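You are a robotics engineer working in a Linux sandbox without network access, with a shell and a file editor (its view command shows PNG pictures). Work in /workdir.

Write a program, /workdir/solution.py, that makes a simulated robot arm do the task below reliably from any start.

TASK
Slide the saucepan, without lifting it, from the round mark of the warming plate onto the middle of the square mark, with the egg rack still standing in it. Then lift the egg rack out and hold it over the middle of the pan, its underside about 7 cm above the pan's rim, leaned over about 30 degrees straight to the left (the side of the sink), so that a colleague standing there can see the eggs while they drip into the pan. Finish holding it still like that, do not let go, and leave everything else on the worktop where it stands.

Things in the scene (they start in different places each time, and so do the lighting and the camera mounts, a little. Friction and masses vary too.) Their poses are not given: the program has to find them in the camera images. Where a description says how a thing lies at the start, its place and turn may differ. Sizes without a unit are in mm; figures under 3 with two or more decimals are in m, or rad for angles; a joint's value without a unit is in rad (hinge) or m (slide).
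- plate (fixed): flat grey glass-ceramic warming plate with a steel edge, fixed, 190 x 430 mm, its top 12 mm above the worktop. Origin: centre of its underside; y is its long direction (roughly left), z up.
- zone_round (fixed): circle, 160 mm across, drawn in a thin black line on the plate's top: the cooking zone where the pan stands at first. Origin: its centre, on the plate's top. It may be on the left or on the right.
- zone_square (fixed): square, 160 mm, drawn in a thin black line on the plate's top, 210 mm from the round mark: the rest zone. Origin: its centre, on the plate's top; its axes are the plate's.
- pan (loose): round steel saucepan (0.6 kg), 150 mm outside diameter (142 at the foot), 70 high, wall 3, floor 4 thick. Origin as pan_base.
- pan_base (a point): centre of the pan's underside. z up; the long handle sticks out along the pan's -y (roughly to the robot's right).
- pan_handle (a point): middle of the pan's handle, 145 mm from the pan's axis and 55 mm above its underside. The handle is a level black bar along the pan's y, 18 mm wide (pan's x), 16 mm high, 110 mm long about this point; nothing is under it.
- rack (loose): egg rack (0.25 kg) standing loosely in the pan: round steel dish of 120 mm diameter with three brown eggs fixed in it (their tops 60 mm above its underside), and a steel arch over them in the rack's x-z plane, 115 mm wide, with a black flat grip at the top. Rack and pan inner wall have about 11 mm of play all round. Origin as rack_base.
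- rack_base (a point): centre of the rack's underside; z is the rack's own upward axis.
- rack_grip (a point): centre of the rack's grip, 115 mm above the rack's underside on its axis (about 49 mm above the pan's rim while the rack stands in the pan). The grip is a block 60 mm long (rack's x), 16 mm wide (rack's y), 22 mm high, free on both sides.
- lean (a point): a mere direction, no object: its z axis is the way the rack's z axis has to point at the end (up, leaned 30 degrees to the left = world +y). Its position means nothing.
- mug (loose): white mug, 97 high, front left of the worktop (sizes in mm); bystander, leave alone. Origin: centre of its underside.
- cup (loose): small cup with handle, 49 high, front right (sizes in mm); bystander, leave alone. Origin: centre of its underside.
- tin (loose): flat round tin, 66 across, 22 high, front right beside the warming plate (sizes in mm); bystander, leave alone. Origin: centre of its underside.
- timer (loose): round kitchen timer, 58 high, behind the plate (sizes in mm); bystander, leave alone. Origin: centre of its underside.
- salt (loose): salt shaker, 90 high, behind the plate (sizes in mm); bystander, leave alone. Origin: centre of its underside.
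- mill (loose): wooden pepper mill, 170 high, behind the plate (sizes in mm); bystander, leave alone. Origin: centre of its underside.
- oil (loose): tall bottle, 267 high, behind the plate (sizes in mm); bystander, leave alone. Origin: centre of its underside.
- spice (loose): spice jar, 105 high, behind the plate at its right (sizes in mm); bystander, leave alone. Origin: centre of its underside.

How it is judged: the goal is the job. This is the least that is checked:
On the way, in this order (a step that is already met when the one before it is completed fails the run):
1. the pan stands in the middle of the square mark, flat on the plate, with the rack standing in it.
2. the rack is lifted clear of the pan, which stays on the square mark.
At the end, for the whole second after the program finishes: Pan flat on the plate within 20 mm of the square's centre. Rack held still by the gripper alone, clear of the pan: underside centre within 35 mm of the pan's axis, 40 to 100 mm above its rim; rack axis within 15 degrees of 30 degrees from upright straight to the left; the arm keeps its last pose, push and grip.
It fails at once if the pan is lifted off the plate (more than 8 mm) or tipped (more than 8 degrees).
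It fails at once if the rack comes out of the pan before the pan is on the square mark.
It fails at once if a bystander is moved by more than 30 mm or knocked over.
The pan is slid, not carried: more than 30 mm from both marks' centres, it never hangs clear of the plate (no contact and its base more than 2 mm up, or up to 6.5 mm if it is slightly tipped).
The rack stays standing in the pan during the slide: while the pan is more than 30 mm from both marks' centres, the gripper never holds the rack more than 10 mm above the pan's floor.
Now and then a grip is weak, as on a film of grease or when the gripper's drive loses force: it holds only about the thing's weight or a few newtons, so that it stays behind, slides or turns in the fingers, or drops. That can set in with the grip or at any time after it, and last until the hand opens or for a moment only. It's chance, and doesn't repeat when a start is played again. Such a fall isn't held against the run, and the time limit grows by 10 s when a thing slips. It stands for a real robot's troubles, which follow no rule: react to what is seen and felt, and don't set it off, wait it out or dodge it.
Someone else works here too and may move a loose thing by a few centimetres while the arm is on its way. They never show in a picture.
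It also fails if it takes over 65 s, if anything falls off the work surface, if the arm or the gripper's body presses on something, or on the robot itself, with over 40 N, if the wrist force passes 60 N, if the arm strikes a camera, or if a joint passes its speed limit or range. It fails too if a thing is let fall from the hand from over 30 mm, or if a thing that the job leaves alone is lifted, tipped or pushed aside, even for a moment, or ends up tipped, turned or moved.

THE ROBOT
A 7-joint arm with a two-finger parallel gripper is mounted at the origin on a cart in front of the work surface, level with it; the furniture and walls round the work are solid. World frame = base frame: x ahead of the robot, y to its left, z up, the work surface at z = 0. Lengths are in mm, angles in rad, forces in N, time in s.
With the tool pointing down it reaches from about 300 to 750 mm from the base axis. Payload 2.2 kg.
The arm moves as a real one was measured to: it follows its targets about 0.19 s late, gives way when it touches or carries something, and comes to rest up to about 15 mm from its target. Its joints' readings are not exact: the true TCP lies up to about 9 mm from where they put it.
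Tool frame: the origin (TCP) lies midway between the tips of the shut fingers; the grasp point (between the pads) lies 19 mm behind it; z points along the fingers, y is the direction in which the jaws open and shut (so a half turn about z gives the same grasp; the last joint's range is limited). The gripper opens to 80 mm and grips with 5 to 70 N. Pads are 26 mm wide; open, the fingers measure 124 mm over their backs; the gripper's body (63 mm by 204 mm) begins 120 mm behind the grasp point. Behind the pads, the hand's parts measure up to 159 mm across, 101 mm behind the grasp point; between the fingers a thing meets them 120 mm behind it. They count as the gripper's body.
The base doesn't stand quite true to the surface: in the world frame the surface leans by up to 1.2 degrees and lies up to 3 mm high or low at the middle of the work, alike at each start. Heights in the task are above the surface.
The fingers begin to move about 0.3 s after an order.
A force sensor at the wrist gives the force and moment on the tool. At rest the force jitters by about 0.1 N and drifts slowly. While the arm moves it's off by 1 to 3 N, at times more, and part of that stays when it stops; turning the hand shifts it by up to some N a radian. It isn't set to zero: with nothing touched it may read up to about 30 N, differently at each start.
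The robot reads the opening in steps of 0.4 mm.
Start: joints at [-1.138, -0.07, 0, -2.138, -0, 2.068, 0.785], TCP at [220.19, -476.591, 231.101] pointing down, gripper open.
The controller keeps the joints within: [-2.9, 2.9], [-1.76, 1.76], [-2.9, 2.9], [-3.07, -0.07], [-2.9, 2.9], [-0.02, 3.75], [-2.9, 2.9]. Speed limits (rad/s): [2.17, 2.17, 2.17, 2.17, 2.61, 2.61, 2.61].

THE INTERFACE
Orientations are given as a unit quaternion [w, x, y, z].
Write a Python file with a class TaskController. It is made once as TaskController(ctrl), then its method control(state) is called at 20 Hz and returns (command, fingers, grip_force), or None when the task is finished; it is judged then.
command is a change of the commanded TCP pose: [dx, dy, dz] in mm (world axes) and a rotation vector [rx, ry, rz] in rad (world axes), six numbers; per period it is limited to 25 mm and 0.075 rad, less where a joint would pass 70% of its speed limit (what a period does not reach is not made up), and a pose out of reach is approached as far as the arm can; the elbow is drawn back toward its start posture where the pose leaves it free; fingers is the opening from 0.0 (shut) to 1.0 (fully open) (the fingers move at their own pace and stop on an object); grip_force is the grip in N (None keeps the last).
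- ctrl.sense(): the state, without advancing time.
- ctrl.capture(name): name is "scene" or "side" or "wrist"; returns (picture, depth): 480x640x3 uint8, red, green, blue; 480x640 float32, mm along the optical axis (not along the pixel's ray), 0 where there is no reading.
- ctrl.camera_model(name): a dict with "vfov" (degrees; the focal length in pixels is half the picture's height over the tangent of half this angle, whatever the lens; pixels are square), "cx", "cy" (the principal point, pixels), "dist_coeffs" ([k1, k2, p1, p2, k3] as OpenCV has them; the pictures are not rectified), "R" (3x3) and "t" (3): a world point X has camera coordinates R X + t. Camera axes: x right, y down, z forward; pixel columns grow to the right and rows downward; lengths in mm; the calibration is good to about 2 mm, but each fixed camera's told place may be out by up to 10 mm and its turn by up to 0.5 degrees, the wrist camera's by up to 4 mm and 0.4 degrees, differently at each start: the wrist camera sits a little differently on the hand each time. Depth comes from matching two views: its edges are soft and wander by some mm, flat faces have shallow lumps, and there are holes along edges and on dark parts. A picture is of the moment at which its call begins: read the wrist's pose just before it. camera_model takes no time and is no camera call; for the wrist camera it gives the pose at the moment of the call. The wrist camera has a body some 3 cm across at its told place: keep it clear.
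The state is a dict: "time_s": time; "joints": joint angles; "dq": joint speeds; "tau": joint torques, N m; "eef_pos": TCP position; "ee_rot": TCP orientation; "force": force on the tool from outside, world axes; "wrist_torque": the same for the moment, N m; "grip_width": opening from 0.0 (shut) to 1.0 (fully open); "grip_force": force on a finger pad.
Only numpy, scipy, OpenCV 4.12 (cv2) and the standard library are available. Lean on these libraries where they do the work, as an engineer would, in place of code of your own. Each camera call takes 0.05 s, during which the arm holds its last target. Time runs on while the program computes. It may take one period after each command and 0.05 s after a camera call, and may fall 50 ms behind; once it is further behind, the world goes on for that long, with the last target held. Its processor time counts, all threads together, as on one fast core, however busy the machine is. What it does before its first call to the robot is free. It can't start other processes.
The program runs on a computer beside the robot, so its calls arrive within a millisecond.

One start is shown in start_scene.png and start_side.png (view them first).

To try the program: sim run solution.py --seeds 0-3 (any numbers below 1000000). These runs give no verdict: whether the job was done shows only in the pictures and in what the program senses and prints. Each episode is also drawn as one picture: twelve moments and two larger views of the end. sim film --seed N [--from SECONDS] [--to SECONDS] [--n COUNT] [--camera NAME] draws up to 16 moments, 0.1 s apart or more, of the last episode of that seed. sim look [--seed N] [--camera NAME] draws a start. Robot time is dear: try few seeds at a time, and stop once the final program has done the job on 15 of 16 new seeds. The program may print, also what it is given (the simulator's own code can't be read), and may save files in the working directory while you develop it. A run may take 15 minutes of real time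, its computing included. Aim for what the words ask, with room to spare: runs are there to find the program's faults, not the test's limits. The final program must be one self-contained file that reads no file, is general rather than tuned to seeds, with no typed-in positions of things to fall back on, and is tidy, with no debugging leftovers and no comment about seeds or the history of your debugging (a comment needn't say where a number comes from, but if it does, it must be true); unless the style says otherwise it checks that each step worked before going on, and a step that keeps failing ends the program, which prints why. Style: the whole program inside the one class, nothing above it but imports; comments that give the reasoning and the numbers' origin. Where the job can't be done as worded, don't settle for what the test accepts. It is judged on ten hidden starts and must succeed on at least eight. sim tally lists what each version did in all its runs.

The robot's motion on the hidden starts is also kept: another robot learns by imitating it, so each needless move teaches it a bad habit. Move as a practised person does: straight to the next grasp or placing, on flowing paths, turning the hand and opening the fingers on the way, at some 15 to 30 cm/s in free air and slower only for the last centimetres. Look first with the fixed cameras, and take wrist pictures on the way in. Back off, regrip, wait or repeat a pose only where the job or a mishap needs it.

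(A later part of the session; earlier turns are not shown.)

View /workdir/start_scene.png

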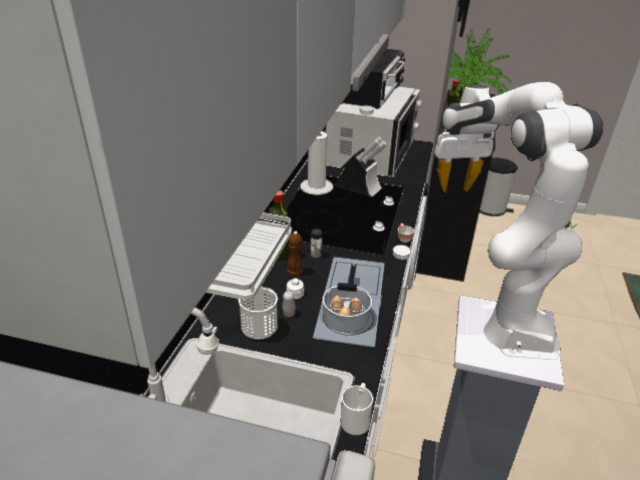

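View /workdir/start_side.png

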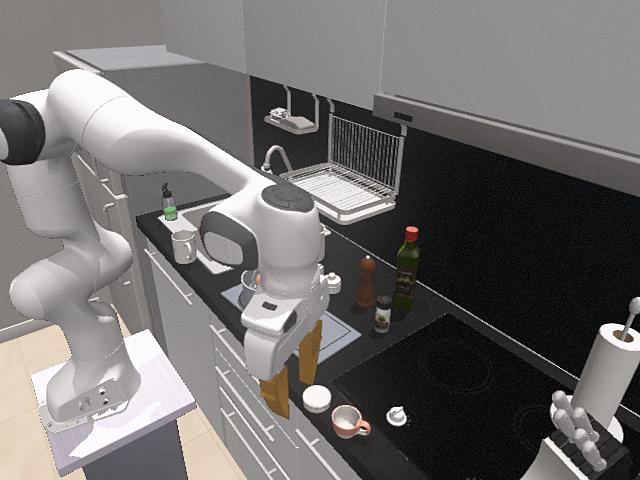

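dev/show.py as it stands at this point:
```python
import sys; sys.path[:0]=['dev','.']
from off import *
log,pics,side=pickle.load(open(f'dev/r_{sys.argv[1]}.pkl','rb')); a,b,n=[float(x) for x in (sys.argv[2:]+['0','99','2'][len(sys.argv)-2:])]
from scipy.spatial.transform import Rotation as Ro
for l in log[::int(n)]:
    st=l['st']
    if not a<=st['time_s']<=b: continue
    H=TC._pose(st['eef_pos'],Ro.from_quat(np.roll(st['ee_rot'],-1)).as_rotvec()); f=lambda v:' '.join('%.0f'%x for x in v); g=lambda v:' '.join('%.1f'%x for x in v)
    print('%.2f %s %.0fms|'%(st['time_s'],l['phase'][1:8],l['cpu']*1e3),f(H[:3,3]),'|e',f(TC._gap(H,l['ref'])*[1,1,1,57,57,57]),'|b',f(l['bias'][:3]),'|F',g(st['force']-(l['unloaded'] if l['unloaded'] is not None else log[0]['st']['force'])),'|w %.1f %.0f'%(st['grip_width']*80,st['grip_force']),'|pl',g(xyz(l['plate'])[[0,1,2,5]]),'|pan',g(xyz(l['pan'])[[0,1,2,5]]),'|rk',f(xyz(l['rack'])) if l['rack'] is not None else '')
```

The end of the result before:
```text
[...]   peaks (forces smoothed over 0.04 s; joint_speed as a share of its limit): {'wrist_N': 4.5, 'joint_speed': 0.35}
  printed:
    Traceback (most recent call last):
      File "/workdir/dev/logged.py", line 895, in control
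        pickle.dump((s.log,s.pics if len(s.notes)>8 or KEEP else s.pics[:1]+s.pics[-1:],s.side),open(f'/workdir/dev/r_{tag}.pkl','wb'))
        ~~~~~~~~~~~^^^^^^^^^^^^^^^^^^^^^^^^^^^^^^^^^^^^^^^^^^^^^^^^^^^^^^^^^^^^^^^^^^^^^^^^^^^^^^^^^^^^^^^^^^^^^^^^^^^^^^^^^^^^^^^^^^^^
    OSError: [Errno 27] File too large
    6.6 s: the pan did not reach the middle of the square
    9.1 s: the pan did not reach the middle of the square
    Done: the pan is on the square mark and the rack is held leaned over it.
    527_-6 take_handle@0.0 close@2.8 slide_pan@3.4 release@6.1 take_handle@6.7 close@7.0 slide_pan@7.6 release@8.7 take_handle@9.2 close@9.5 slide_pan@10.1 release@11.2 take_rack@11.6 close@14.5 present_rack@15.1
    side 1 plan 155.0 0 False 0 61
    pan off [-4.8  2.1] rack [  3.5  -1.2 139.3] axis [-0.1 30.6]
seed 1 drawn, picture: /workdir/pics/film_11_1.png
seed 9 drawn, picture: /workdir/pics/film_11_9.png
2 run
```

```bash
cd /workdir; wc -l solution.py; ls -la dev/r_*; cat > dev/salv.py <<'E'
import pickle,sys
for tag in ('517_-25','527_-6'):
    u=pickle._Unpickler(open(f'dev/r_{tag}.pkl','rb'))
    try: u.load()
    except Exception as e: pass
    st=[x for m in u.metastack+[u.stack] for x in m]
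    log=st[0]; print(len(log)); pickle.dump((log,[],0),open(f'dev/r_{tag}.pkl','wb'))
E
python3 dev/salv.py; python3 dev/show.py 517_-25 0 99 2;  python3 dev/show.py 527_-6 2 9.3 2
```

View /workdir/pics/film_11_9.png

```text
860 solution.py
-rw-r--r-- 1 agent agent 67108864 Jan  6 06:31 dev/r_517_-25.pkl
-rw-r--r-- 1 agent agent 67108864 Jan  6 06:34 dev/r_527_-6.pkl
188
272
0.00 take_ha 249ms| 220 -476 230 |e 2 3 -0 0 -0 -0 |b 0 0 0 |F 0.0 0.0 0.0 |w 79.9 0 |pl 517.6 -25.2 12.0 5.2 |pan -0.6 104.9 0.0 -4.9 |rk 
0.26 take_ha 26ms| 220 -476 230 |e 11 16 -3 0 -0 -1 |b 0 0 -0 |F -0.1 -0.0 0.0 |w 79.9 0 |pl 517.6 -25.2 12.0 5.2 |pan -0.6 104.9 0.0 -4.9 |rk 
0.41 take_ha 27ms| 221 -473 228 |e 26 38 -5 -0 -0 -3 |b 1 1 0 |F -0.6 -0.4 0.6 |w 79.9 0 |pl 517.6 -25.2 12.0 5.2 |pan -0.6 104.9 0.0 -4.9 |rk 
0.56 take_ha 28ms| 230 -462 224 |e 37 56 -4 -1 -0 -4 |b 2 2 1 |F -0.0 -0.4 0.5 |w 79.9 0 |pl 517.6 -25.2 12.0 5.2 |pan -0.6 104.9 0.0 -4.9 |rk 
0.71 take_ha 53ms| 249 -438 219 |e 39 61 -4 -1 -1 -4 |b 3 4 2 |F -0.1 -0.4 -1.2 |w 79.9 0 |pl 517.6 -25.2 12.0 5.2 |pan 0.2 104.7 0.0 -4.6 |rk 
0.86 take_ha 27ms| 273 -406 216 |e 36 58 -5 -1 -1 -4 |b 2 5 3 |F -0.3 0.1 -0.8 |w 79.9 0 |pl 518.5 -35.8 11.2 5.2 |pan 0.2 104.7 0.0 -4.6 |rk 
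1.01 take_ha 28ms| 296 -373 214 |e 32 53 -7 -1 -1 -4 |b 1 6 3 |F -0.2 -0.1 0.3 |w 79.9 0 |pl 505.5 -37.0 11.6 5.2 |pan 0.2 104.7 0.0 -4.6 |rk 
1.16 take_ha 27ms| 315 -342 211 |e 32 52 -8 -0 -1 -4 |b 0 6 3 |F -0.6 -0.3 -0.8 |w 79.9 0 |pl 506.9 -36.7 10.8 5.1 |pan 0.2 104.7 0.0 -4.6 |rk 
1.31 take_ha 27ms| 332 -313 208 |e 35 53 -7 -0 -1 -4 |b -0 5 3 |F -0.6 0.3 0.8 |w 79.9 0 |pl 508.5 -36.2 11.5 4.9 |pan 0.2 104.7 0.0 -4.6 |rk 
1.46 take_ha 53ms| 349 -284 204 |e 38 53 -6 0 -0 -4 |b 0 5 2 |F -0.0 0.7 -0.7 |w 79.9 0 |pl 508.5 -36.2 11.5 4.9 |pan -0.7 103.0 0.0 -5.0 |rk 
1.61 take_ha 35ms| 368 -254 200 |e 40 54 -4 0 -0 -4 |b 1 4 2 |F -1.0 1.4 -0.9 |w 79.9 0 |pl 510.4 -35.3 12.8 4.7 |pan -0.7 103.0 0.0 -5.0 |rk 
1.76 take_ha 30ms| 388 -224 198 |e 41 53 -2 0 -0 -4 |b 2 4 2 |F -0.9 -0.3 -0.3 |w 79.9 0 |pl 511.1 -35.2 13.4 4.6 |pan 1.1 99.7 -0.4 -6.3 |rk 
1.91 take_ha 28ms| 406 -194 197 |e 45 53 -3 1 -0 -3 |b 3 4 2 |F -0.0 0.4 0.7 |w 79.9 0 |pl 511.7 -34.6 14.0 4.6 |pan 0.2 99.8 -0.6 -5.4 |rk 
2.06 take_ha 28ms| 423 -165 197 |e 49 53 -8 1 -0 -3 |b 5 3 2 |F -1.6 0.1 0.1 |w 79.9 0 |pl 512.6 -34.7 14.7 4.6 |pan 0.7 98.8 -0.7 -5.9 |rk 
2.21 take_ha 50ms| 444 -136 196 |e 47 51 -22 1 0 -3 |b 6 3 1 |F -0.1 1.0 -0.1 |w 79.9 0 |pl 512.6 -34.7 14.7 4.6 |pan 0.7 98.8 -0.7 -5.9 |rk 
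2.36 take_ha 30ms| 467 -105 191 |e 36 35 -47 0 1 -1 |b 8 3 -1 |F -0.8 0.3 1.0 |w 73.9 0 |pl 513.7 -33.6 15.8 4.5 |pan -0.2 98.0 -0.5 -4.7 |rk 
2.51 take_ha 30ms| 487 -80 175 |e 18 11 -61 0 1 1 |b 10 2 -2 |F -0.7 1.4 1.2 |w 59.3 0 |pl 514.1 -33.3 16.0 4.6 |pan -0.0 98.2 -0.3 -4.6 |rk 
2.66 take_ha 32ms| 499 -69 146 |e 6 -1 -57 0 1 1 |b 11 1 -4 |F -0.5 0.5 0.9 |w 45.0 0 |pl 514.4 -32.5 16.1 4.8 |pan -0.4 98.4 -0.5 -4.3 |rk 
2.81 take_ha 33ms| 505 -67 113 |e 1 -2 -43 -0 -0 1 |b 11 -0 -5 |F -0.9 -0.3 0.3 |w 42.2 0 |pl 514.6 -31.7 15.9 4.8 |pan -0.9 98.1 -0.4 -4.1 |rk 
2.96 take_ha 31ms| 507 -69 85 |e -1 1 -28 -1 -0 1 |b 10 -0 -4 |F -1.6 -0.9 -0.6 |w 41.9 0 |pl 514.9 -31.4 15.7 4.9 |pan -1.5 98.3 -0.4 -3.9 |rk 
3.11 take_ha 34ms| 509 -69 65 |e -2 1 -13 -1 -1 1 |b 10 0 -3 |F -0.6 -0.9 -0.8 |w 41.9 0 |pl 515.1 -30.8 15.5 4.9 |pan -2.0 98.3 -0.4 -3.8 |rk 
3.26 close 0ms| 510 -68 52 |e -3 0 -1 -1 -1 0 |b 9 -0 -2 |F -0.3 0.5 0.4 |w 41.9 0 |pl 515.1 -30.8 15.5 4.9 |pan -2.0 98.3 -0.4 -3.8 |rk 
3.36 close 2ms| 511 -67 48 |e -4 -1 3 -1 -1 0 |b 8 -0 -1 |F -1.1 0.5 0.6 |w 41.9 0 |pl 515.1 -30.8 15.5 4.9 |pan -2.0 98.3 -0.4 -3.8 |rk 
3.46 close 1ms| 511 -66 48 |e -4 -2 4 -1 -0 0 |b 7 -1 -0 |F -0.7 0.3 1.4 |w 41.9 0 |pl 515.1 -30.8 15.5 4.9 |pan -2.0 98.3 -0.4 -3.8 |rk 
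3.56 close 1ms| 512 -66 47 |e -5 -2 4 -1 -0 0 |b 6 -1 0 |F -0.5 0.5 1.1 |w 39.8 0 |pl 515.1 -30.8 15.5 4.9 |pan -2.0 98.3 -0.4 -3.8 |rk 
3.66 close 0ms| 512 -66 47 |e -5 -2 4 -0 -0 -0 |b 6 -1 0 |F -1.8 -0.1 0.8 |w 31.4 1 |pl 515.1 -30.8 15.5 4.9 |pan -2.0 98.3 -0.4 -3.8 |rk 
3.76 close 1ms| 511 -67 47 |e -5 -1 5 -0 -0 -0 |b 6 -1 0 |F -0.9 0.2 0.6 |w 21.6 0 |pl 515.1 -30.8 15.5 4.9 |pan -2.0 98.3 -0.4 -3.8 |rk 
3.96 slide_p 3ms| 511 -67 47 |e -3 -11 4 0 -0 -0 |b 5 -1 -0 |F -0.6 0.1 0.2 |w 15.7 25 |pl 514.9 -30.2 15.5 5.0 |pan -2.0 98.2 -0.4 -1.3 |rk 
4.11 slide_p 2ms| 511 -69 47 |e 1 -29 3 0 -0 -0 |b 4 -2 -0 |F -0.3 2.4 0.2 |w 16.0 20 |pl 515.3 -30.4 15.5 4.9 |pan -2.7 98.4 -0.4 -1.1 |rk 
4.26 slide_p 2ms| 511 -77 47 |e 4 -40 2 0 0 0 |b 3 -3 -1 |F -0.1 2.9 2.0 |w 15.3 25 |pl 515.2 -30.6 15.5 4.9 |pan -1.6 98.0 -0.4 -1.6 |rk 
4.41 slide_p 2ms| 510 -97 47 |e 8 -40 2 1 0 1 |b 3 -5 -1 |F -0.3 2.1 -0.4 |w 15.3 25 |pl 514.8 -29.8 15.4 4.9 |pan 0.4 84.6 -0.4 -2.8 |rk 
4.56 slide_p 2ms| 509 -121 47 |e 10 -35 1 1 0 1 |b 5 -6 -3 |F -0.0 1.5 0.2 |w 15.3 25 |pl 515.1 -29.3 15.2 4.9 |pan -3.2 62.7 -0.4 -3.0 |rk 
4.71 slide_p 2ms| 513 -142 47 |e 9 -33 1 1 1 1 |b 7 -6 -3 |F -0.1 0.9 0.7 |w 15.3 25 |pl 514.8 -29.8 14.9 4.9 |pan -6.3 40.0 -0.3 -2.0 |rk 
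4.86 slide_p 3ms| 519 -162 47 |e 5 -32 1 1 1 -1 |b 7 -6 -3 |F -0.5 2.4 1.9 |w 15.3 25 |pl 514.9 -29.8 14.7 4.8 |pan -7.7 17.9 -0.4 -0.4 |rk 
5.01 slide_p 2ms| 523 -182 47 |e 3 -33 1 1 1 -0 |b 7 -6 -4 |F -1.0 2.0 2.1 |w 15.3 25 |pl 515.1 -30.2 14.5 4.8 |pan -3.4 -1.4 -0.4 -0.5 |rk 
5.16 slide_p 1ms| 526 -200 47 |e 1 -34 1 0 1 -0 |b 7 -7 -4 |F -0.6 1.6 1.9 |w 15.3 25 |pl 515.0 -30.5 14.3 4.8 |pan -0.2 -20.5 -0.5 -0.9 |rk 
5.31 slide_p 1ms| 529 -220 47 |e 0 -33 1 0 1 0 |b 6 -7 -4 |F -0.6 2.3 1.8 |w 15.3 25 |pl 515.0 -31.2 14.1 4.8 |pan 1.9 -39.0 -0.4 -1.1 |rk 
5.46 slide_p 3ms| 530 -240 47 |e -0 -27 1 0 0 0 |b 5 -7 -4 |F -0.2 2.1 1.9 |w 15.3 25 |pl 515.2 -31.6 14.1 4.8 |pan 3.9 -58.0 -0.4 -1.6 |rk 
5.61 slide_p 2ms| 532 -258 47 |e -1 -15 1 0 0 -0 |b 5 -7 -4 |F -0.2 2.2 2.2 |w 15.3 25 |pl 515.6 -32.3 14.2 4.8 |pan 1.9 -77.6 -0.3 -1.1 |rk 
5.76 slide_p 2ms| 533 -272 47 |e -2 -3 0 0 0 -0 |b 4 -7 -4 |F -0.6 1.8 2.9 |w 15.3 25 |pl 515.2 -33.2 14.5 4.8 |pan 2.0 -94.0 -0.3 -1.0 |rk 
5.86 release 2ms| 533 -276 47 |e -2 2 0 0 0 0 |b 4 -7 -4 |F -0.5 1.6 3.4 |w 15.3 25 |pl 515.2 -33.2 14.5 4.8 |pan 2.0 -94.0 -0.3 -1.0 |rk 
5.96 release 4ms| 534 -277 47 |e -3 2 0 -0 0 -0 |b 4 -7 -4 |F -1.0 2.2 3.6 |w 15.3 25 |pl 515.2 -33.2 14.5 4.8 |pan 2.0 -94.0 -0.3 -1.0 |rk 
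6.06 release 0ms| 534 -277 47 |e -3 2 0 -0 0 -0 |b 4 -7 -4 |F -0.7 2.0 3.3 |w 15.3 25 |pl 515.2 -33.2 14.5 4.8 |pan 2.0 -94.0 -0.3 -1.0 |rk 
6.16 release 2ms| 534 -277 47 |e -3 2 0 -0 0 -0 |b 4 -7 -4 |F -0.1 1.6 2.1 |w 17.8 2 |pl 515.2 -33.2 14.5 4.8 |pan 2.0 -94.0 -0.3 -1.0 |rk 
6.26 take_ra 63ms| 532 -278 46 |e -1 4 5 -0 -0 0 |b 4 -6 -4 |F -0.1 0.2 0.5 |w 26.2 0 |pl 515.2 -33.2 14.5 4.8 |pan 1.0 -107.7 -0.5 -0.4 |rk 1 -108 3 -0 -0 -0
6.46 take_ra 32ms| 530 -282 43 |e 1 7 24 -0 -0 1 |b 4 -4 -2 |F -0.3 -0.3 -0.2 |w 41.2 0 |pl 515.2 -33.2 14.5 4.8 |pan 4.6 -106.4 -0.5 -1.7 |rk 5 -106 3 -0 -0 -2
6.61 take_ra 32ms| 532 -282 45 |e -1 9 47 -0 -0 4 |b 4 -3 -1 |F -0.2 -0.3 -0.7 |w 41.9 0 |pl 515.2 -33.2 14.5 4.8 |pan 4.3 -106.4 -0.5 -1.6 |rk 4 -106 4 -0 -0 -2
6.76 take_ra 32ms| 535 -281 56 |e -5 11 60 -0 -0 9 |b 3 -1 1 |F 0.3 -0.5 -0.5 |w 41.9 0 |pl 515.2 -33.2 14.5 4.8 |pan 3.9 -107.2 -0.3 -1.5 |rk 4 -107 4 -0 -0 -1
6.91 take_ra 30ms| 537 -281 82 |e -6 13 54 -0 -0 12 |b 1 1 3 |F -0.3 -0.4 -0.5 |w 41.9 0 |pl 515.2 -33.2 14.5 4.8 |pan 4.4 -107.3 -0.2 -1.8 |rk 4 -107 4 -0 -0 -2
7.06 take_ra 32ms| 536 -278 111 |e -6 14 40 0 0 13 |b -1 3 5 |F 0.4 -0.5 0.3 |w 41.9 0 |pl 514.0 -34.2 14.5 4.8 |pan 6.0 -106.1 0.0 -2.0 |rk 6 -106 4 -0 -0 -2
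7.21 take_ra 31ms| 535 -273 135 |e -4 16 29 0 0 14 |b -2 5 6 |F 0.1 -0.1 0.1 |w 41.9 0 |pl 512.5 -34.1 14.6 4.8 |pan 8.3 -106.8 0.1 -2.6 |rk 8 -107 4 -0 -0 -3
7.36 take_ra 41ms| 534 -266 153 |e -3 20 20 0 0 14 |b -3 6 6 |F -0.2 -0.1 1.0 |w 41.9 0 |pl 511.7 -33.8 14.6 4.8 |pan 8.3 -108.0 0.1 -2.5 |rk 7 -104 3 1 1 -15
7.51 take_ra 38ms| 534 -258 165 |e -4 24 13 0 0 12 |b -4 7 6 |F 0.9 -0.4 0.8 |w 41.9 0 |pl 511.3 -33.9 13.8 4.7 |pan 8.1 -107.8 -0.2 -2.2 |rk 8 -106 4 1 0 -18
7.66 take_ra 42ms| 534 -247 174 |e -5 28 8 -0 -0 11 |b -5 8 6 |F 0.8 -0.2 0.7 |w 41.9 0 |pl 511.4 -33.8 13.6 4.6 |pan 7.6 -108.5 -0.5 -2.1 |rk 6 -105 4 2 0 -15
7.81 take_ra 47ms| 533 -234 179 |e -6 32 4 -0 -0 11 |b -6 9 5 |F 1.1 0.8 1.1 |w 41.9 0 |pl 510.9 -33.8 13.7 4.6 |pan 7.6 -108.8 -0.4 -1.9 |rk 4 -107 6 5 2 107
7.96 take_ra 54ms| 531 -217 182 |e -5 33 1 -0 -1 10 |b -7 9 5 |F 2.1 1.5 0.6 |w 41.9 0 |pl 510.7 -33.7 14.1 4.5 |pan 7.9 -108.2 -0.4 -1.9 |rk 5 -107 6 5 2 108
8.11 take_ra 47ms| 527 -198 184 |e -2 32 -2 -0 -0 10 |b -7 9 5 |F 1.6 1.5 0.4 |w 41.9 0 |pl 510.2 -33.8 14.3 4.6 |pan 8.1 -108.3 -0.4 -2.0 |rk 6 -106 4 -0 1 -16
8.26 take_ra 35ms| 522 -178 184 |e 2 29 -7 -1 -0 11 |b -6 8 5 |F 1.1 1.3 0.2 |w 41.9 0 |pl 510.1 -33.6 14.5 4.7 |pan 7.9 -108.3 -0.2 -2.1 |rk 5 -106 4 0 0 -16
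8.41 take_ra 36ms| 519 -159 183 |e 3 21 -20 -1 -1 9 |b -4 7 4 |F 2.2 1.7 0.8 |w 41.9 0 |pl 509.8 -33.6 14.8 4.7 |pan 8.0 -107.9 -0.5 -2.2 |rk 5 -107 4 0 -0 -16
8.56 take_ra 37ms| 520 -143 178 |e 2 5 -37 -1 -1 4 |b -3 6 3 |F 1.5 2.8 0.6 |w 41.9 0 |pl 509.7 -33.5 15.0 4.7 |pan 8.1 -107.3 -0.4 -2.1 |rk 4 -107 4 0 -0 -16
8.71 take_ra 36ms| 519 -133 164 |e 2 -5 -39 -1 0 1 |b -2 4 2 |F 1.7 2.6 0.3 |w 41.9 0 |pl 509.8 -32.6 15.2 4.7 |pan 8.0 -107.3 -0.5 -2.1 |rk 4 -107 4 0 -0 -16
8.86 take_ra 40ms| 516 -130 145 |e 5 -7 -29 -1 0 0 |b -1 2 0 |F 1.3 1.9 0.4 |w 41.9 0 |pl 510.1 -32.0 15.2 4.7 |pan 7.9 -107.3 -0.6 -2.1 |rk 4 -107 4 0 -0 -16
9.01 close 1ms| 515 -130 128 |e 7 -6 -13 -1 0 -0 |b 1 1 -0 |F 1.3 2.2 -0.8 |w 41.9 0 |pl 510.1 -32.0 15.2 4.7 |pan 7.9 -107.3 -0.6 -2.1 |rk 4 -107 4 0 -0 -16
9.11 close 1ms| 516 -132 120 |e 6 -5 -5 -1 0 -1 |b 2 -0 -0 |F 1.6 1.9 0.0 |w 41.9 0 |pl 510.1 -32.0 15.2 4.7 |pan 7.9 -107.3 -0.6 -2.1 |rk 4 -107 4 0 -0 -16
9.21 close 2ms| 516 -132 114 |e 5 -4 0 -1 0 -1 |b 3 -1 -0 |F 1.9 2.3 0.2 |w 41.9 0 |pl 510.1 -32.0 15.2 4.7 |pan 7.9 -107.3 -0.6 -2.1 |rk 4 -107 4 0 -0 -16
9.31 close 1ms| 517 -133 112 |e 5 -3 2 -1 0 -1 |b 4 -2 0 |F 1.7 2.6 -0.2 |w 41.9 0 |pl 510.1 -32.0 15.2 4.7 |pan 7.9 -107.3 -0.6 -2.1 |rk 4 -107 4 0 -0 -16
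9.41 close 1ms| 517 -134 112 |e 5 -3 2 -0 0 -1 |b 5 -2 0 |F 0.0 0.0 0.0 |w 35.9 0 |pl 510.1 -32.0 15.2 4.7 |pan 7.9 -107.3 -0.6 -2.1 |rk 4 -107 4 0 -0 -16
9.51 close 1ms| 518 -135 113 |e 4 -2 1 -0 0 -1 |b 5 -2 0 |F 0.1 -0.3 0.4 |w 26.5 0 |pl 510.1 -32.0 15.2 4.7 |pan 7.9 -107.3 -0.6 -2.1 |rk 4 -107 4 0 -0 -16
9.61 close 2ms| 519 -135 114 |e 3 -1 0 -0 0 -1 |b 5 -2 0 |F 0.1 -0.5 0.1 |w 16.4 0 |pl 510.1 -32.0 15.2 4.7 |pan 7.9 -107.3 -0.6 -2.1 |rk 4 -107 4 0 -0 -16
9.81 present 2ms| 519 -135 114 |e 2 -1 10 -0 0 -0 |b 5 -2 1 |F -0.1 -0.2 0.6 |w 12.9 45 |pl 510.3 -30.8 15.0 4.8 |pan 7.9 -107.3 -0.6 -2.1 |rk 6 -105 4 -0 -0 -15
9.96 present 3ms| 520 -136 115 |e -0 -1 31 0 0 1 |b 6 -3 1 |F -0.2 -0.3 -2.1 |w 12.9 45 |pl 510.0 -30.7 15.0 4.8 |pan 7.9 -107.3 -0.6 -2.1 |rk 6 -105 4 -0 -0 -15
10.11 present 2ms| 524 -137 120 |e -3 -1 49 1 0 3 |b 6 -3 3 |F 0.1 -0.1 -2.6 |w 12.9 45 |pl 510.4 -31.0 15.1 4.8 |pan 7.9 -107.3 -0.6 -2.1 |rk 7 -105 5 -0 -0 -15
10.26 present 3ms| 526 -140 137 |e -5 4 54 -0 0 4 |b 4 -2 5 |F 0.7 -0.4 -1.7 |w 12.9 45 |pl 510.4 -31.1 15.2 4.7 |pan 7.9 -107.3 -0.6 -2.1 |rk 12 -108 13 -0 -1 -15
10.41 present 2ms| 527 -143 163 |e -5 11 45 -3 0 4 |b 2 -1 6 |F -0.1 -0.7 -2.1 |w 12.9 45 |pl 510.1 -32.0 15.1 4.7 |pan 7.9 -107.3 -0.6 -2.1 |rk 13 -111 35 -1 -1 -13
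10.56 present 2ms| 528 -140 189 |e -6 14 32 -7 0 3 |b 1 1 8 |F 0.3 -1.4 -2.1 |w 12.9 45 |pl 510.1 -32.9 15.2 4.6 |pan 7.9 -107.3 -0.6 -2.1 |rk 13 -112 61 -1 -1 -11
10.71 present 2ms| 527 -132 209 |e -7 14 20 -9 1 1 |b -1 2 9 |F -0.1 -0.9 -0.7 |w 12.9 45 |pl 510.0 -33.6 15.3 4.4 |pan 7.9 -107.3 -0.6 -2.1 |rk 16 -109 85 -0 -2 -9
10.86 present 2ms| 526 -123 223 |e -6 12 11 -9 1 0 |b -3 2 10 |F -0.4 0.4 -1.0 |w 12.9 45 |pl 510.5 -34.0 15.6 4.4 |pan 7.9 -107.3 -0.6 -2.1 |rk 15 -106 103 -0 -6 -7
11.01 present 3ms| 525 -112 231 |e -4 9 6 -9 0 -0 |b -4 1 10 |F -0.2 0.2 -1.6 |w 12.9 45 |pl 511.5 -33.8 16.0 4.4 |pan 7.9 -107.3 -0.6 -2.1 |rk 14 -103 115 -1 -10 -5
11.16 present 3ms| 523 -103 235 |e -1 5 5 -7 -0 -0 |b -5 -0 9 |F 0.4 0.6 -2.4 |w 12.9 45 |pl 512.4 -34.1 16.3 4.4 |pan 7.9 -107.3 -0.6 -2.1 |rk 11 -101 123 -2 -15 -4
11.31 present 2ms| 521 -97 238 |e 2 1 3 -5 -0 -0 |b -5 -2 10 |F -0.1 1.8 -2.0 |w 12.9 45 |pl 513.4 -34.2 16.7 4.4 |pan 7.9 -107.3 -0.6 -2.1 |rk 7 -100 128 -3 -20 -4
11.46 present 3ms| 519 -94 240 |e 4 -1 1 -3 -0 -0 |b -5 -3 10 |F 0.2 1.1 -2.4 |w 12.9 45 |pl 514.1 -33.8 17.0 4.5 |pan 7.9 -107.3 -0.6 -2.1 |rk 5 -100 133 -3 -23 -4
11.61 present 3ms| 518 -93 243 |e 5 -1 -1 -1 -0 -0 |b -3 -4 10 |F -0.2 1.3 -2.5 |w 12.9 45 |pl 514.5 -33.8 17.0 4.4 |pan 7.9 -107.3 -0.6 -2.1 |rk 3 -102 137 -3 -26 -4
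11.76 present 4ms| 518 -94 243 |e 5 -0 -1 -0 0 0 |b -2 -4 9 |F 0.3 1.0 -2.5 |w 12.9 45 |pl 514.9 -33.7 17.1 4.4 |pan 7.9 -107.3 -0.6 -2.1 |rk 3 -105 140 -3 -27 -4
11.91 present 3ms| 519 -95 242 |e 5 1 -0 0 0 -0 |b -1 -4 9 |F 0.1 1.0 -2.3 |w 12.9 45 |pl 515.2 -33.5 17.1 4.5 |pan 7.9 -107.3 -0.6 -2.1 |rk 3 -107 141 -3 -28 -4
12.06 present 3ms| 519 -95 241 |e 5 1 1 0 0 0 |b 1 -4 9 |F 0.2 0.9 -2.3 |w 12.9 45 |pl 515.0 -33.7 17.0 4.5 |pan 7.9 -107.3 -0.6 -2.1 |rk 3 -108 140 -3 -28 -5
12.21 present 6ms| 519 -95 240 |e 4 1 1 0 -0 -0 |b 2 -4 9 |F 0.2 1.1 -2.3 |w 12.9 45 |pl 515.2 -33.5 17.0 4.5 |pan 7.9 -107.3 -0.6 -2.1 |rk 3 -108 139 -3 -28 -4
12.36 present 1ms| 521 -94 240 |e 3 0 1 0 0 -0 |b 2 -4 9 |F 0.2 1.0 -2.3 |w 12.9 45 |pl 515.2 -33.5 17.0 4.5 |pan 7.9 -107.3 -0.6 -2.1 |rk 4 -107 138 -3 -28 -4
12.51 present 1ms| 522 -94 241 |e 2 0 1 0 0 -0 |b 2 -4 9 |F 0.1 1.1 -2.0 |w 12.9 45 |pl 515.2 -33.6 17.0 4.5 |pan 7.9 -107.3 -0.6 -2.1 |rk 6 -107 138 -3 -28 -4
12.66 present 1ms| 522 -94 241 |e 1 -0 1 0 0 -0 |b 2 -4 9 |F -0.0 1.1 -2.1 |w 12.9 45 |pl 515.3 -33.4 17.0 4.5 |pan 7.9 -107.3 -0.6 -2.1 |rk 7 -107 138 -3 -28 -4
12.81 present 2ms| 522 -94 241 |e 1 0 1 0 0 -0 |b 2 -4 9 |F -0.0 1.2 -2.2 |w 12.9 45 |pl 515.3 -33.6 17.1 4.5 |pan 7.9 -107.3 -0.6 -2.1 |rk 6 -108 138 -3 -28 -5
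12.96 present 1ms| 522 -94 241 |e 1 0 1 0 0 -0 |b 2 -4 9 |F 0.0 1.1 -2.1 |w 12.9 45 |pl 515.2 -33.4 17.0 4.5 |pan 7.9 -107.3 -0.6 -2.1 |rk 6 -107 138 -3 -28 -5
13.11 present 0ms| 522 -94 241 |e 1 0 1 0 0 -0 |b 2 -4 9 |F -0.0 1.2 -2.1 |w 12.9 45 |pl 515.2 -33.7 17.0 4.5 |pan 7.9 -107.3 -0.6 -2.1 |rk 6 -107 138 -3 -28 -4
13.26 present 2ms| 522 -94 241 |e 1 0 1 0 0 -0 |b 2 -4 9 |F -0.0 1.1 -2.2 |w 12.9 45 |pl 515.4 -33.4 17.0 4.5 |pan 7.9 -107.3 -0.6 -2.1 |rk 6 -107 138 -3 -28 -4
13.41 present 1ms| 522 -94 241 |e 1 -0 1 0 0 -0 |b 2 -4 9 |F -0.0 1.0 -2.2 |w 12.9 45 |pl 515.2 -33.8 17.1 4.6 |pan 7.9 -107.3 -0.6 -2.1 |rk 6 -107 138 -3 -28 -4
2.06 take_ha 32ms| 551 -298 175 |e 14 7 -59 -0 1 -0 |b 10 -6 -2 |F 1.1 0.3 1.2 |w 45.0 0 |pl 532.3 -25.7 10.4 2.7 |pan -7.7 -114.6 0.7 10.6 |rk 
2.21 take_ha 29ms| 565 -287 145 |e 1 -3 -54 -1 0 0 |b 9 -7 -3 |F 1.1 1.4 0.4 |w 42.2 0 |pl 532.3 -25.7 10.4 2.7 |pan -7.8 -114.7 1.3 10.9 |rk 
2.36 take_ha 29ms| 569 -287 111 |e -2 -3 -39 -1 -1 1 |b 8 -8 -3 |F 0.5 -0.2 -0.3 |w 41.9 0 |pl 532.3 -25.7 10.4 2.7 |pan -7.6 -113.5 1.4 11.2 |rk 
2.51 take_ha 27ms| 569 -292 84 |e -2 3 -25 -1 -1 1 |b 7 -8 -2 |F 0.0 -1.1 -0.8 |w 41.9 0 |pl 532.3 -25.7 10.4 2.7 |pan -7.7 -112.7 1.3 11.4 |rk 
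2.66 take_ha 26ms| 570 -295 65 |e -3 7 -13 -1 -1 1 |b 6 -7 -1 |F 0.2 -0.7 -0.2 |w 41.9 0 |pl 532.3 -25.7 10.4 2.7 |pan -7.3 -111.5 1.2 11.3 |rk 
2.81 close 2ms| 571 -293 54 |e -3 5 -2 -1 -0 1 |b 5 -6 0 |F -0.0 0.1 0.1 |w 41.9 0 |pl 532.3 -25.7 10.4 2.7 |pan -7.3 -111.5 1.2 11.3 |rk 
2.91 close 1ms| 571 -291 51 |e -4 3 1 -0 -0 0 |b 4 -5 1 |F -0.2 1.1 0.4 |w 41.9 0 |pl 532.3 -25.7 10.4 2.7 |pan -7.3 -111.5 1.2 11.3 |rk 
3.01 close 2ms| 571 -290 49 |e -4 2 3 -0 -0 0 |b 3 -5 2 |F -0.2 0.4 0.2 |w 41.9 0 |pl 532.3 -25.7 10.4 2.7 |pan -7.3 -111.5 1.2 11.3 |rk 
3.11 close 0ms| 572 -290 49 |e -5 2 3 -0 -0 0 |b 3 -4 2 |F -0.2 0.4 0.4 |w 39.8 0 |pl 532.3 -25.7 10.4 2.7 |pan -7.3 -111.5 1.2 11.3 |rk 
3.21 close 1ms| 572 -291 49 |e -5 3 4 0 -0 0 |b 3 -4 2 |F 0.1 0.0 -0.1 |w 31.4 0 |pl 532.3 -25.7 10.4 2.7 |pan -7.3 -111.5 1.2 11.3 |rk 
3.31 close 1ms| 572 -291 48 |e -4 3 4 0 -0 0 |b 3 -4 2 |F -0.2 -0.1 -0.2 |w 21.6 0 |pl 532.3 -25.7 10.4 2.7 |pan -7.3 -111.5 1.2 11.3 |rk 
3.51 slide_p 2ms| 571 -292 49 |e -5 13 3 1 -0 -1 |b 1 -3 1 |F -0.0 0.1 -0.3 |w 15.7 25 |pl 532.3 -25.7 10.4 2.7 |pan -5.7 -110.8 1.4 11.3 |rk 
3.66 slide_p 2ms| 571 -291 48 |e -7 32 2 1 -0 -1 |b 0 -2 1 |F 0.6 -2.3 0.6 |w 15.7 25 |pl 532.3 -25.7 10.4 2.7 |pan -5.3 -110.8 1.3 11.2 |rk 
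3.81 slide_p 1ms| 571 -285 48 |e -8 44 0 1 0 -2 |b -1 0 0 |F -0.2 -3.7 2.2 |w 15.7 25 |pl 532.3 -25.7 10.4 2.7 |pan -5.6 -109.4 1.3 11.3 |rk 
3.96 slide_p 2ms| 569 -266 48 |e -9 45 -1 1 0 -2 |b -3 2 0 |F -0.1 -3.1 2.6 |w 15.7 25 |pl 532.3 -25.7 10.4 2.7 |pan -5.6 -98.5 1.5 11.1 |rk 
4.11 slide_p 1ms| 567 -243 48 |e -10 44 -1 1 0 -0 |b -4 4 0 |F 0.1 -2.3 2.4 |w 15.7 25 |pl 532.3 -25.7 10.4 2.7 |pan 6.2 -80.7 1.7 6.9 |rk 
4.26 slide_p 1ms| 564 -221 48 |e -9 45 -0 1 0 0 |b -6 5 1 |F 0.8 -2.2 3.3 |w 15.7 25 |pl 533.4 -20.8 12.2 2.7 |pan 6.2 -62.5 -0.1 5.9 |rk 
4.41 slide_p 1ms| 559 -199 48 |e -8 44 0 1 -0 -1 |b -7 7 1 |F 0.4 -2.0 3.0 |w 15.7 25 |pl 533.1 -19.9 12.6 2.8 |pan 3.9 -41.5 -0.1 6.0 |rk 
4.56 slide_p 1ms| 554 -176 48 |e -6 40 0 1 -0 -1 |b -7 8 1 |F 0.1 -1.8 2.9 |w 15.7 25 |pl 533.1 -19.3 12.9 2.7 |pan 0.8 -19.2 -0.2 5.9 |rk 
4.71 slide_p 2ms| 550 -153 48 |e -4 36 1 0 -0 -1 |b -7 9 1 |F 0.9 -2.1 2.4 |w 15.7 25 |pl 532.8 -19.1 13.3 2.8 |pan -1.4 4.8 -0.2 5.3 |rk 
4.86 slide_p 1ms| 545 -132 48 |e -3 35 1 0 -0 -1 |b -7 10 1 |F -0.2 -2.4 2.0 |w 15.7 25 |pl 532.7 -18.6 13.7 2.8 |pan -3.1 26.4 -0.2 4.6 |rk 
5.01 slide_p 3ms| 542 -112 48 |e -2 31 1 0 -0 -1 |b -6 11 0 |F -0.1 -2.7 1.8 |w 15.7 25 |pl 532.8 -18.6 14.0 2.8 |pan -4.1 47.4 -0.1 4.0 |rk 
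5.16 slide_p 2ms| 539 -92 48 |e -1 22 1 0 -0 -1 |b -5 11 0 |F -0.3 -2.7 2.3 |w 15.7 25 |pl 532.7 -18.1 14.3 2.8 |pan -4.4 66.9 -0.1 3.3 |rk 
5.31 slide_p 2ms| 537 -76 48 |e 1 9 1 0 -0 -1 |b -4 11 0 |F 0.2 -2.1 1.1 |w 15.7 25 |pl 532.7 -18.1 14.7 2.8 |pan -3.4 86.0 -0.2 2.4 |rk 
5.46 slide_p 2ms| 536 -66 48 |e 2 -2 1 0 -0 -0 |b -3 10 -0 |F 0.2 -1.8 1.9 |w 15.7 25 |pl 532.5 -18.7 14.9 2.9 |pan -2.6 101.3 -0.1 1.7 |rk 
5.61 slide_p 4ms| 536 -64 48 |e 3 -4 2 -0 -0 0 |b -3 9 -0 |F -0.5 -2.4 2.0 |w 15.7 25 |pl 532.3 -19.1 15.1 3.1 |pan -2.2 108.6 -0.1 1.3 |rk 
5.76 slide_p 1ms| 536 -64 48 |e 3 -7 2 -0 -0 -2 |b -2 8 -0 |F -0.6 -1.6 2.4 |w 15.7 25 |pl 532.2 -19.0 15.0 3.1 |pan -11.3 113.8 -0.1 4.3 |rk 
5.91 slide_p 2ms| 535 -65 48 |e 4 -8 2 -0 -0 -2 |b -1 7 -0 |F -2.3 0.5 3.0 |w 16.0 25 |pl 532.1 -19.1 15.1 3.2 |pan -11.6 113.8 -0.1 4.4 |rk 
6.06 slide_p 2ms| 535 -65 48 |e 4 -8 2 -0 -0 -2 |b 0 5 -0 |F -2.0 0.9 3.2 |w 15.7 25 |pl 532.2 -19.2 15.1 3.2 |pan -11.7 113.6 -0.2 4.3 |rk 
6.16 release 2ms| 535 -66 48 |e 4 -7 2 -0 -0 -1 |b 0 5 -0 |F -2.0 1.1 3.0 |w 15.7 25 |pl 532.2 -19.2 15.1 3.2 |pan -11.7 113.6 -0.2 4.3 |rk 
6.26 release 1ms| 535 -67 47 |e 4 -6 2 -0 -0 -1 |b 0 5 -0 |F -1.8 1.2 3.3 |w 15.7 25 |pl 532.2 -19.2 15.1 3.2 |pan -11.7 113.6 -0.2 4.3 |rk 
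6.36 release 3ms| 535 -67 48 |e 4 -6 2 -0 -0 -0 |b 0 5 -0 |F -2.1 1.2 3.1 |w 15.7 25 |pl 532.2 -19.2 15.1 3.2 |pan -11.7 113.6 -0.2 4.3 |rk 
6.46 release 2ms| 535 -68 48 |e 4 -6 2 -0 -0 -0 |b 0 5 -0 |F -0.5 0.1 1.0 |w 18.1 0 |pl 532.2 -19.2 15.1 3.2 |pan -11.7 113.6 -0.2 4.3 |rk 
6.56  38ms| 535 -69 48 |e 4 -4 2 -0 -0 -0 |b 1 5 0 |F -0.0 0.1 -0.3 |w 26.5 0 |pl 532.2 -19.1 15.1 3.2 |pan -10.3 110.0 -0.2 3.2 |rk 
6.76 take_ha 3ms| 535 -71 48 |e 1 4 3 -0 -0 2 |b 2 4 1 |F -0.2 -0.4 -0.1 |w 41.2 0 |pl 532.2 -19.1 15.0 3.2 |pan -9.1 110.6 -0.2 2.7 |rk 
6.91 take_ha 2ms| 535 -71 48 |e -3 8 4 0 -0 2 |b 3 4 1 |F -0.2 -0.7 0.0 |w 41.9 0 |pl 532.4 -19.0 15.1 3.1 |pan -7.0 111.6 -0.3 1.9 |rk 
7.01 close 1ms| 536 -68 48 |e -3 6 4 0 -0 1 |b 3 4 2 |F -0.3 0.4 -0.1 |w 41.9 0 |pl 532.4 -19.0 15.1 3.1 |pan -7.0 111.6 -0.3 1.9 |rk 
7.11 close 1ms| 536 -64 47 |e -3 2 4 0 -0 1 |b 3 3 3 |F 0.3 0.4 -0.7 |w 41.9 0 |pl 532.4 -19.0 15.1 3.1 |pan -7.0 111.6 -0.3 1.9 |rk 
7.21 close 2ms| 536 -61 47 |e -3 -1 4 0 -0 1 |b 3 3 3 |F 0.2 0.5 -0.3 |w 41.9 0 |pl 532.4 -19.0 15.1 3.1 |pan -7.0 111.6 -0.3 1.9 |rk 
7.31 close 3ms| 535 -60 48 |e -3 -2 3 0 -0 1 |b 2 3 4 |F -0.0 0.6 -0.4 |w 39.8 0 |pl 532.4 -19.0 15.1 3.1 |pan -7.0 111.6 -0.3 1.9 |rk 
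7.41 close 3ms| 535 -61 49 |e -3 -1 3 0 -0 1 |b 2 3 4 |F -0.1 0.3 0.1 |w 31.4 0 |pl 532.4 -19.0 15.1 3.1 |pan -7.0 111.6 -0.3 1.9 |rk 
7.51 close 2ms| 535 -62 50 |e -2 -0 2 0 -0 1 |b 2 3 4 |F -0.2 0.0 -0.0 |w 21.6 0 |pl 532.4 -19.0 15.1 3.1 |pan -7.0 111.6 -0.3 1.9 |rk 
7.71 slide_p 4ms| 534 -62 50 |e 4 -4 0 -0 0 0 |b 1 3 3 |F 0.3 0.3 -0.2 |w 15.7 25 |pl 532.1 -18.8 15.2 3.2 |pan -5.3 111.1 -0.1 1.6 |rk 
7.86 slide_p 2ms| 534 -62 50 |e 6 -6 0 -0 0 0 |b 1 2 2 |F -0.4 1.6 1.1 |w 15.7 25 |pl 532.1 -18.8 15.2 3.2 |pan -4.8 111.3 -0.1 1.5 |rk 
8.01 slide_p 2ms| 534 -62 50 |e 6 -6 0 -0 0 0 |b 2 1 2 |F -0.1 2.2 0.6 |w 15.7 25 |pl 532.1 -18.8 15.2 3.2 |pan -4.9 111.0 -0.1 1.5 |rk 
8.16 slide_p 2ms| 534 -63 50 |e 6 -5 0 -0 0 0 |b 4 -0 1 |F 0.0 2.1 0.1 |w 15.7 25 |pl 532.1 -18.8 15.2 3.2 |pan -4.2 110.9 -0.1 1.3 |rk 
8.31 slide_p 3ms| 534 -64 50 |e 6 -3 0 -0 0 0 |b 6 -1 -0 |F 0.1 1.9 -0.5 |w 15.7 25 |pl 532.1 -18.8 15.2 3.2 |pan -5.3 109.6 -0.1 1.6 |rk 
8.46 slide_p 2ms| 535 -66 50 |e 5 -2 0 -0 0 -0 |b 7 -2 -1 |F -0.6 1.9 -0.0 |w 15.7 25 |pl 532.1 -18.8 15.1 3.2 |pan -5.8 107.9 -0.1 1.8 |rk 
8.61 slide_p 2ms| 536 -67 50 |e 4 -1 0 0 0 -0 |b 9 -2 -2 |F -1.4 2.1 1.1 |w 15.7 25 |pl 532.2 -18.7 15.1 3.2 |pan -5.2 106.9 -0.1 1.8 |rk 
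8.71 release 1ms| 537 -67 50 |e 4 -0 0 0 0 -0 |b 9 -2 -2 |F -1.7 2.2 1.8 |w 15.7 25 |pl 532.2 -18.7 15.1 3.2 |pan -5.2 106.9 -0.1 1.8 |rk 
8.81 release 1ms| 538 -68 50 |e 3 -0 0 0 0 -0 |b 9 -2 -2 |F -1.5 1.9 2.1 |w 15.7 25 |pl 532.2 -18.7 15.1 3.2 |pan -5.2 106.9 -0.1 1.8 |rk 
8.91 release 1ms| 538 -68 50 |e 2 0 0 0 0 -0 |b 9 -2 -2 |F -1.2 1.8 2.1 |w 15.7 25 |pl 532.2 -18.7 15.1 3.2 |pan -5.2 106.9 -0.1 1.8 |rk 
9.01 release 1ms| 539 -68 50 |e 2 1 0 0 0 -0 |b 9 -2 -2 |F -0.6 1.0 0.1 |w 18.1 0 |pl 532.2 -18.7 15.1 3.2 |pan -5.2 106.9 -0.1 1.8 |rk 
9.11  30ms| 539 -70 50 |e 1 2 1 0 0 -0 |b 9 -2 -2 |F -0.4 0.1 0.1 |w 26.5 0 |pl 532.2 -18.7 15.1 3.2 |pan -10.0 102.6 -0.2 4.3 |rk
```

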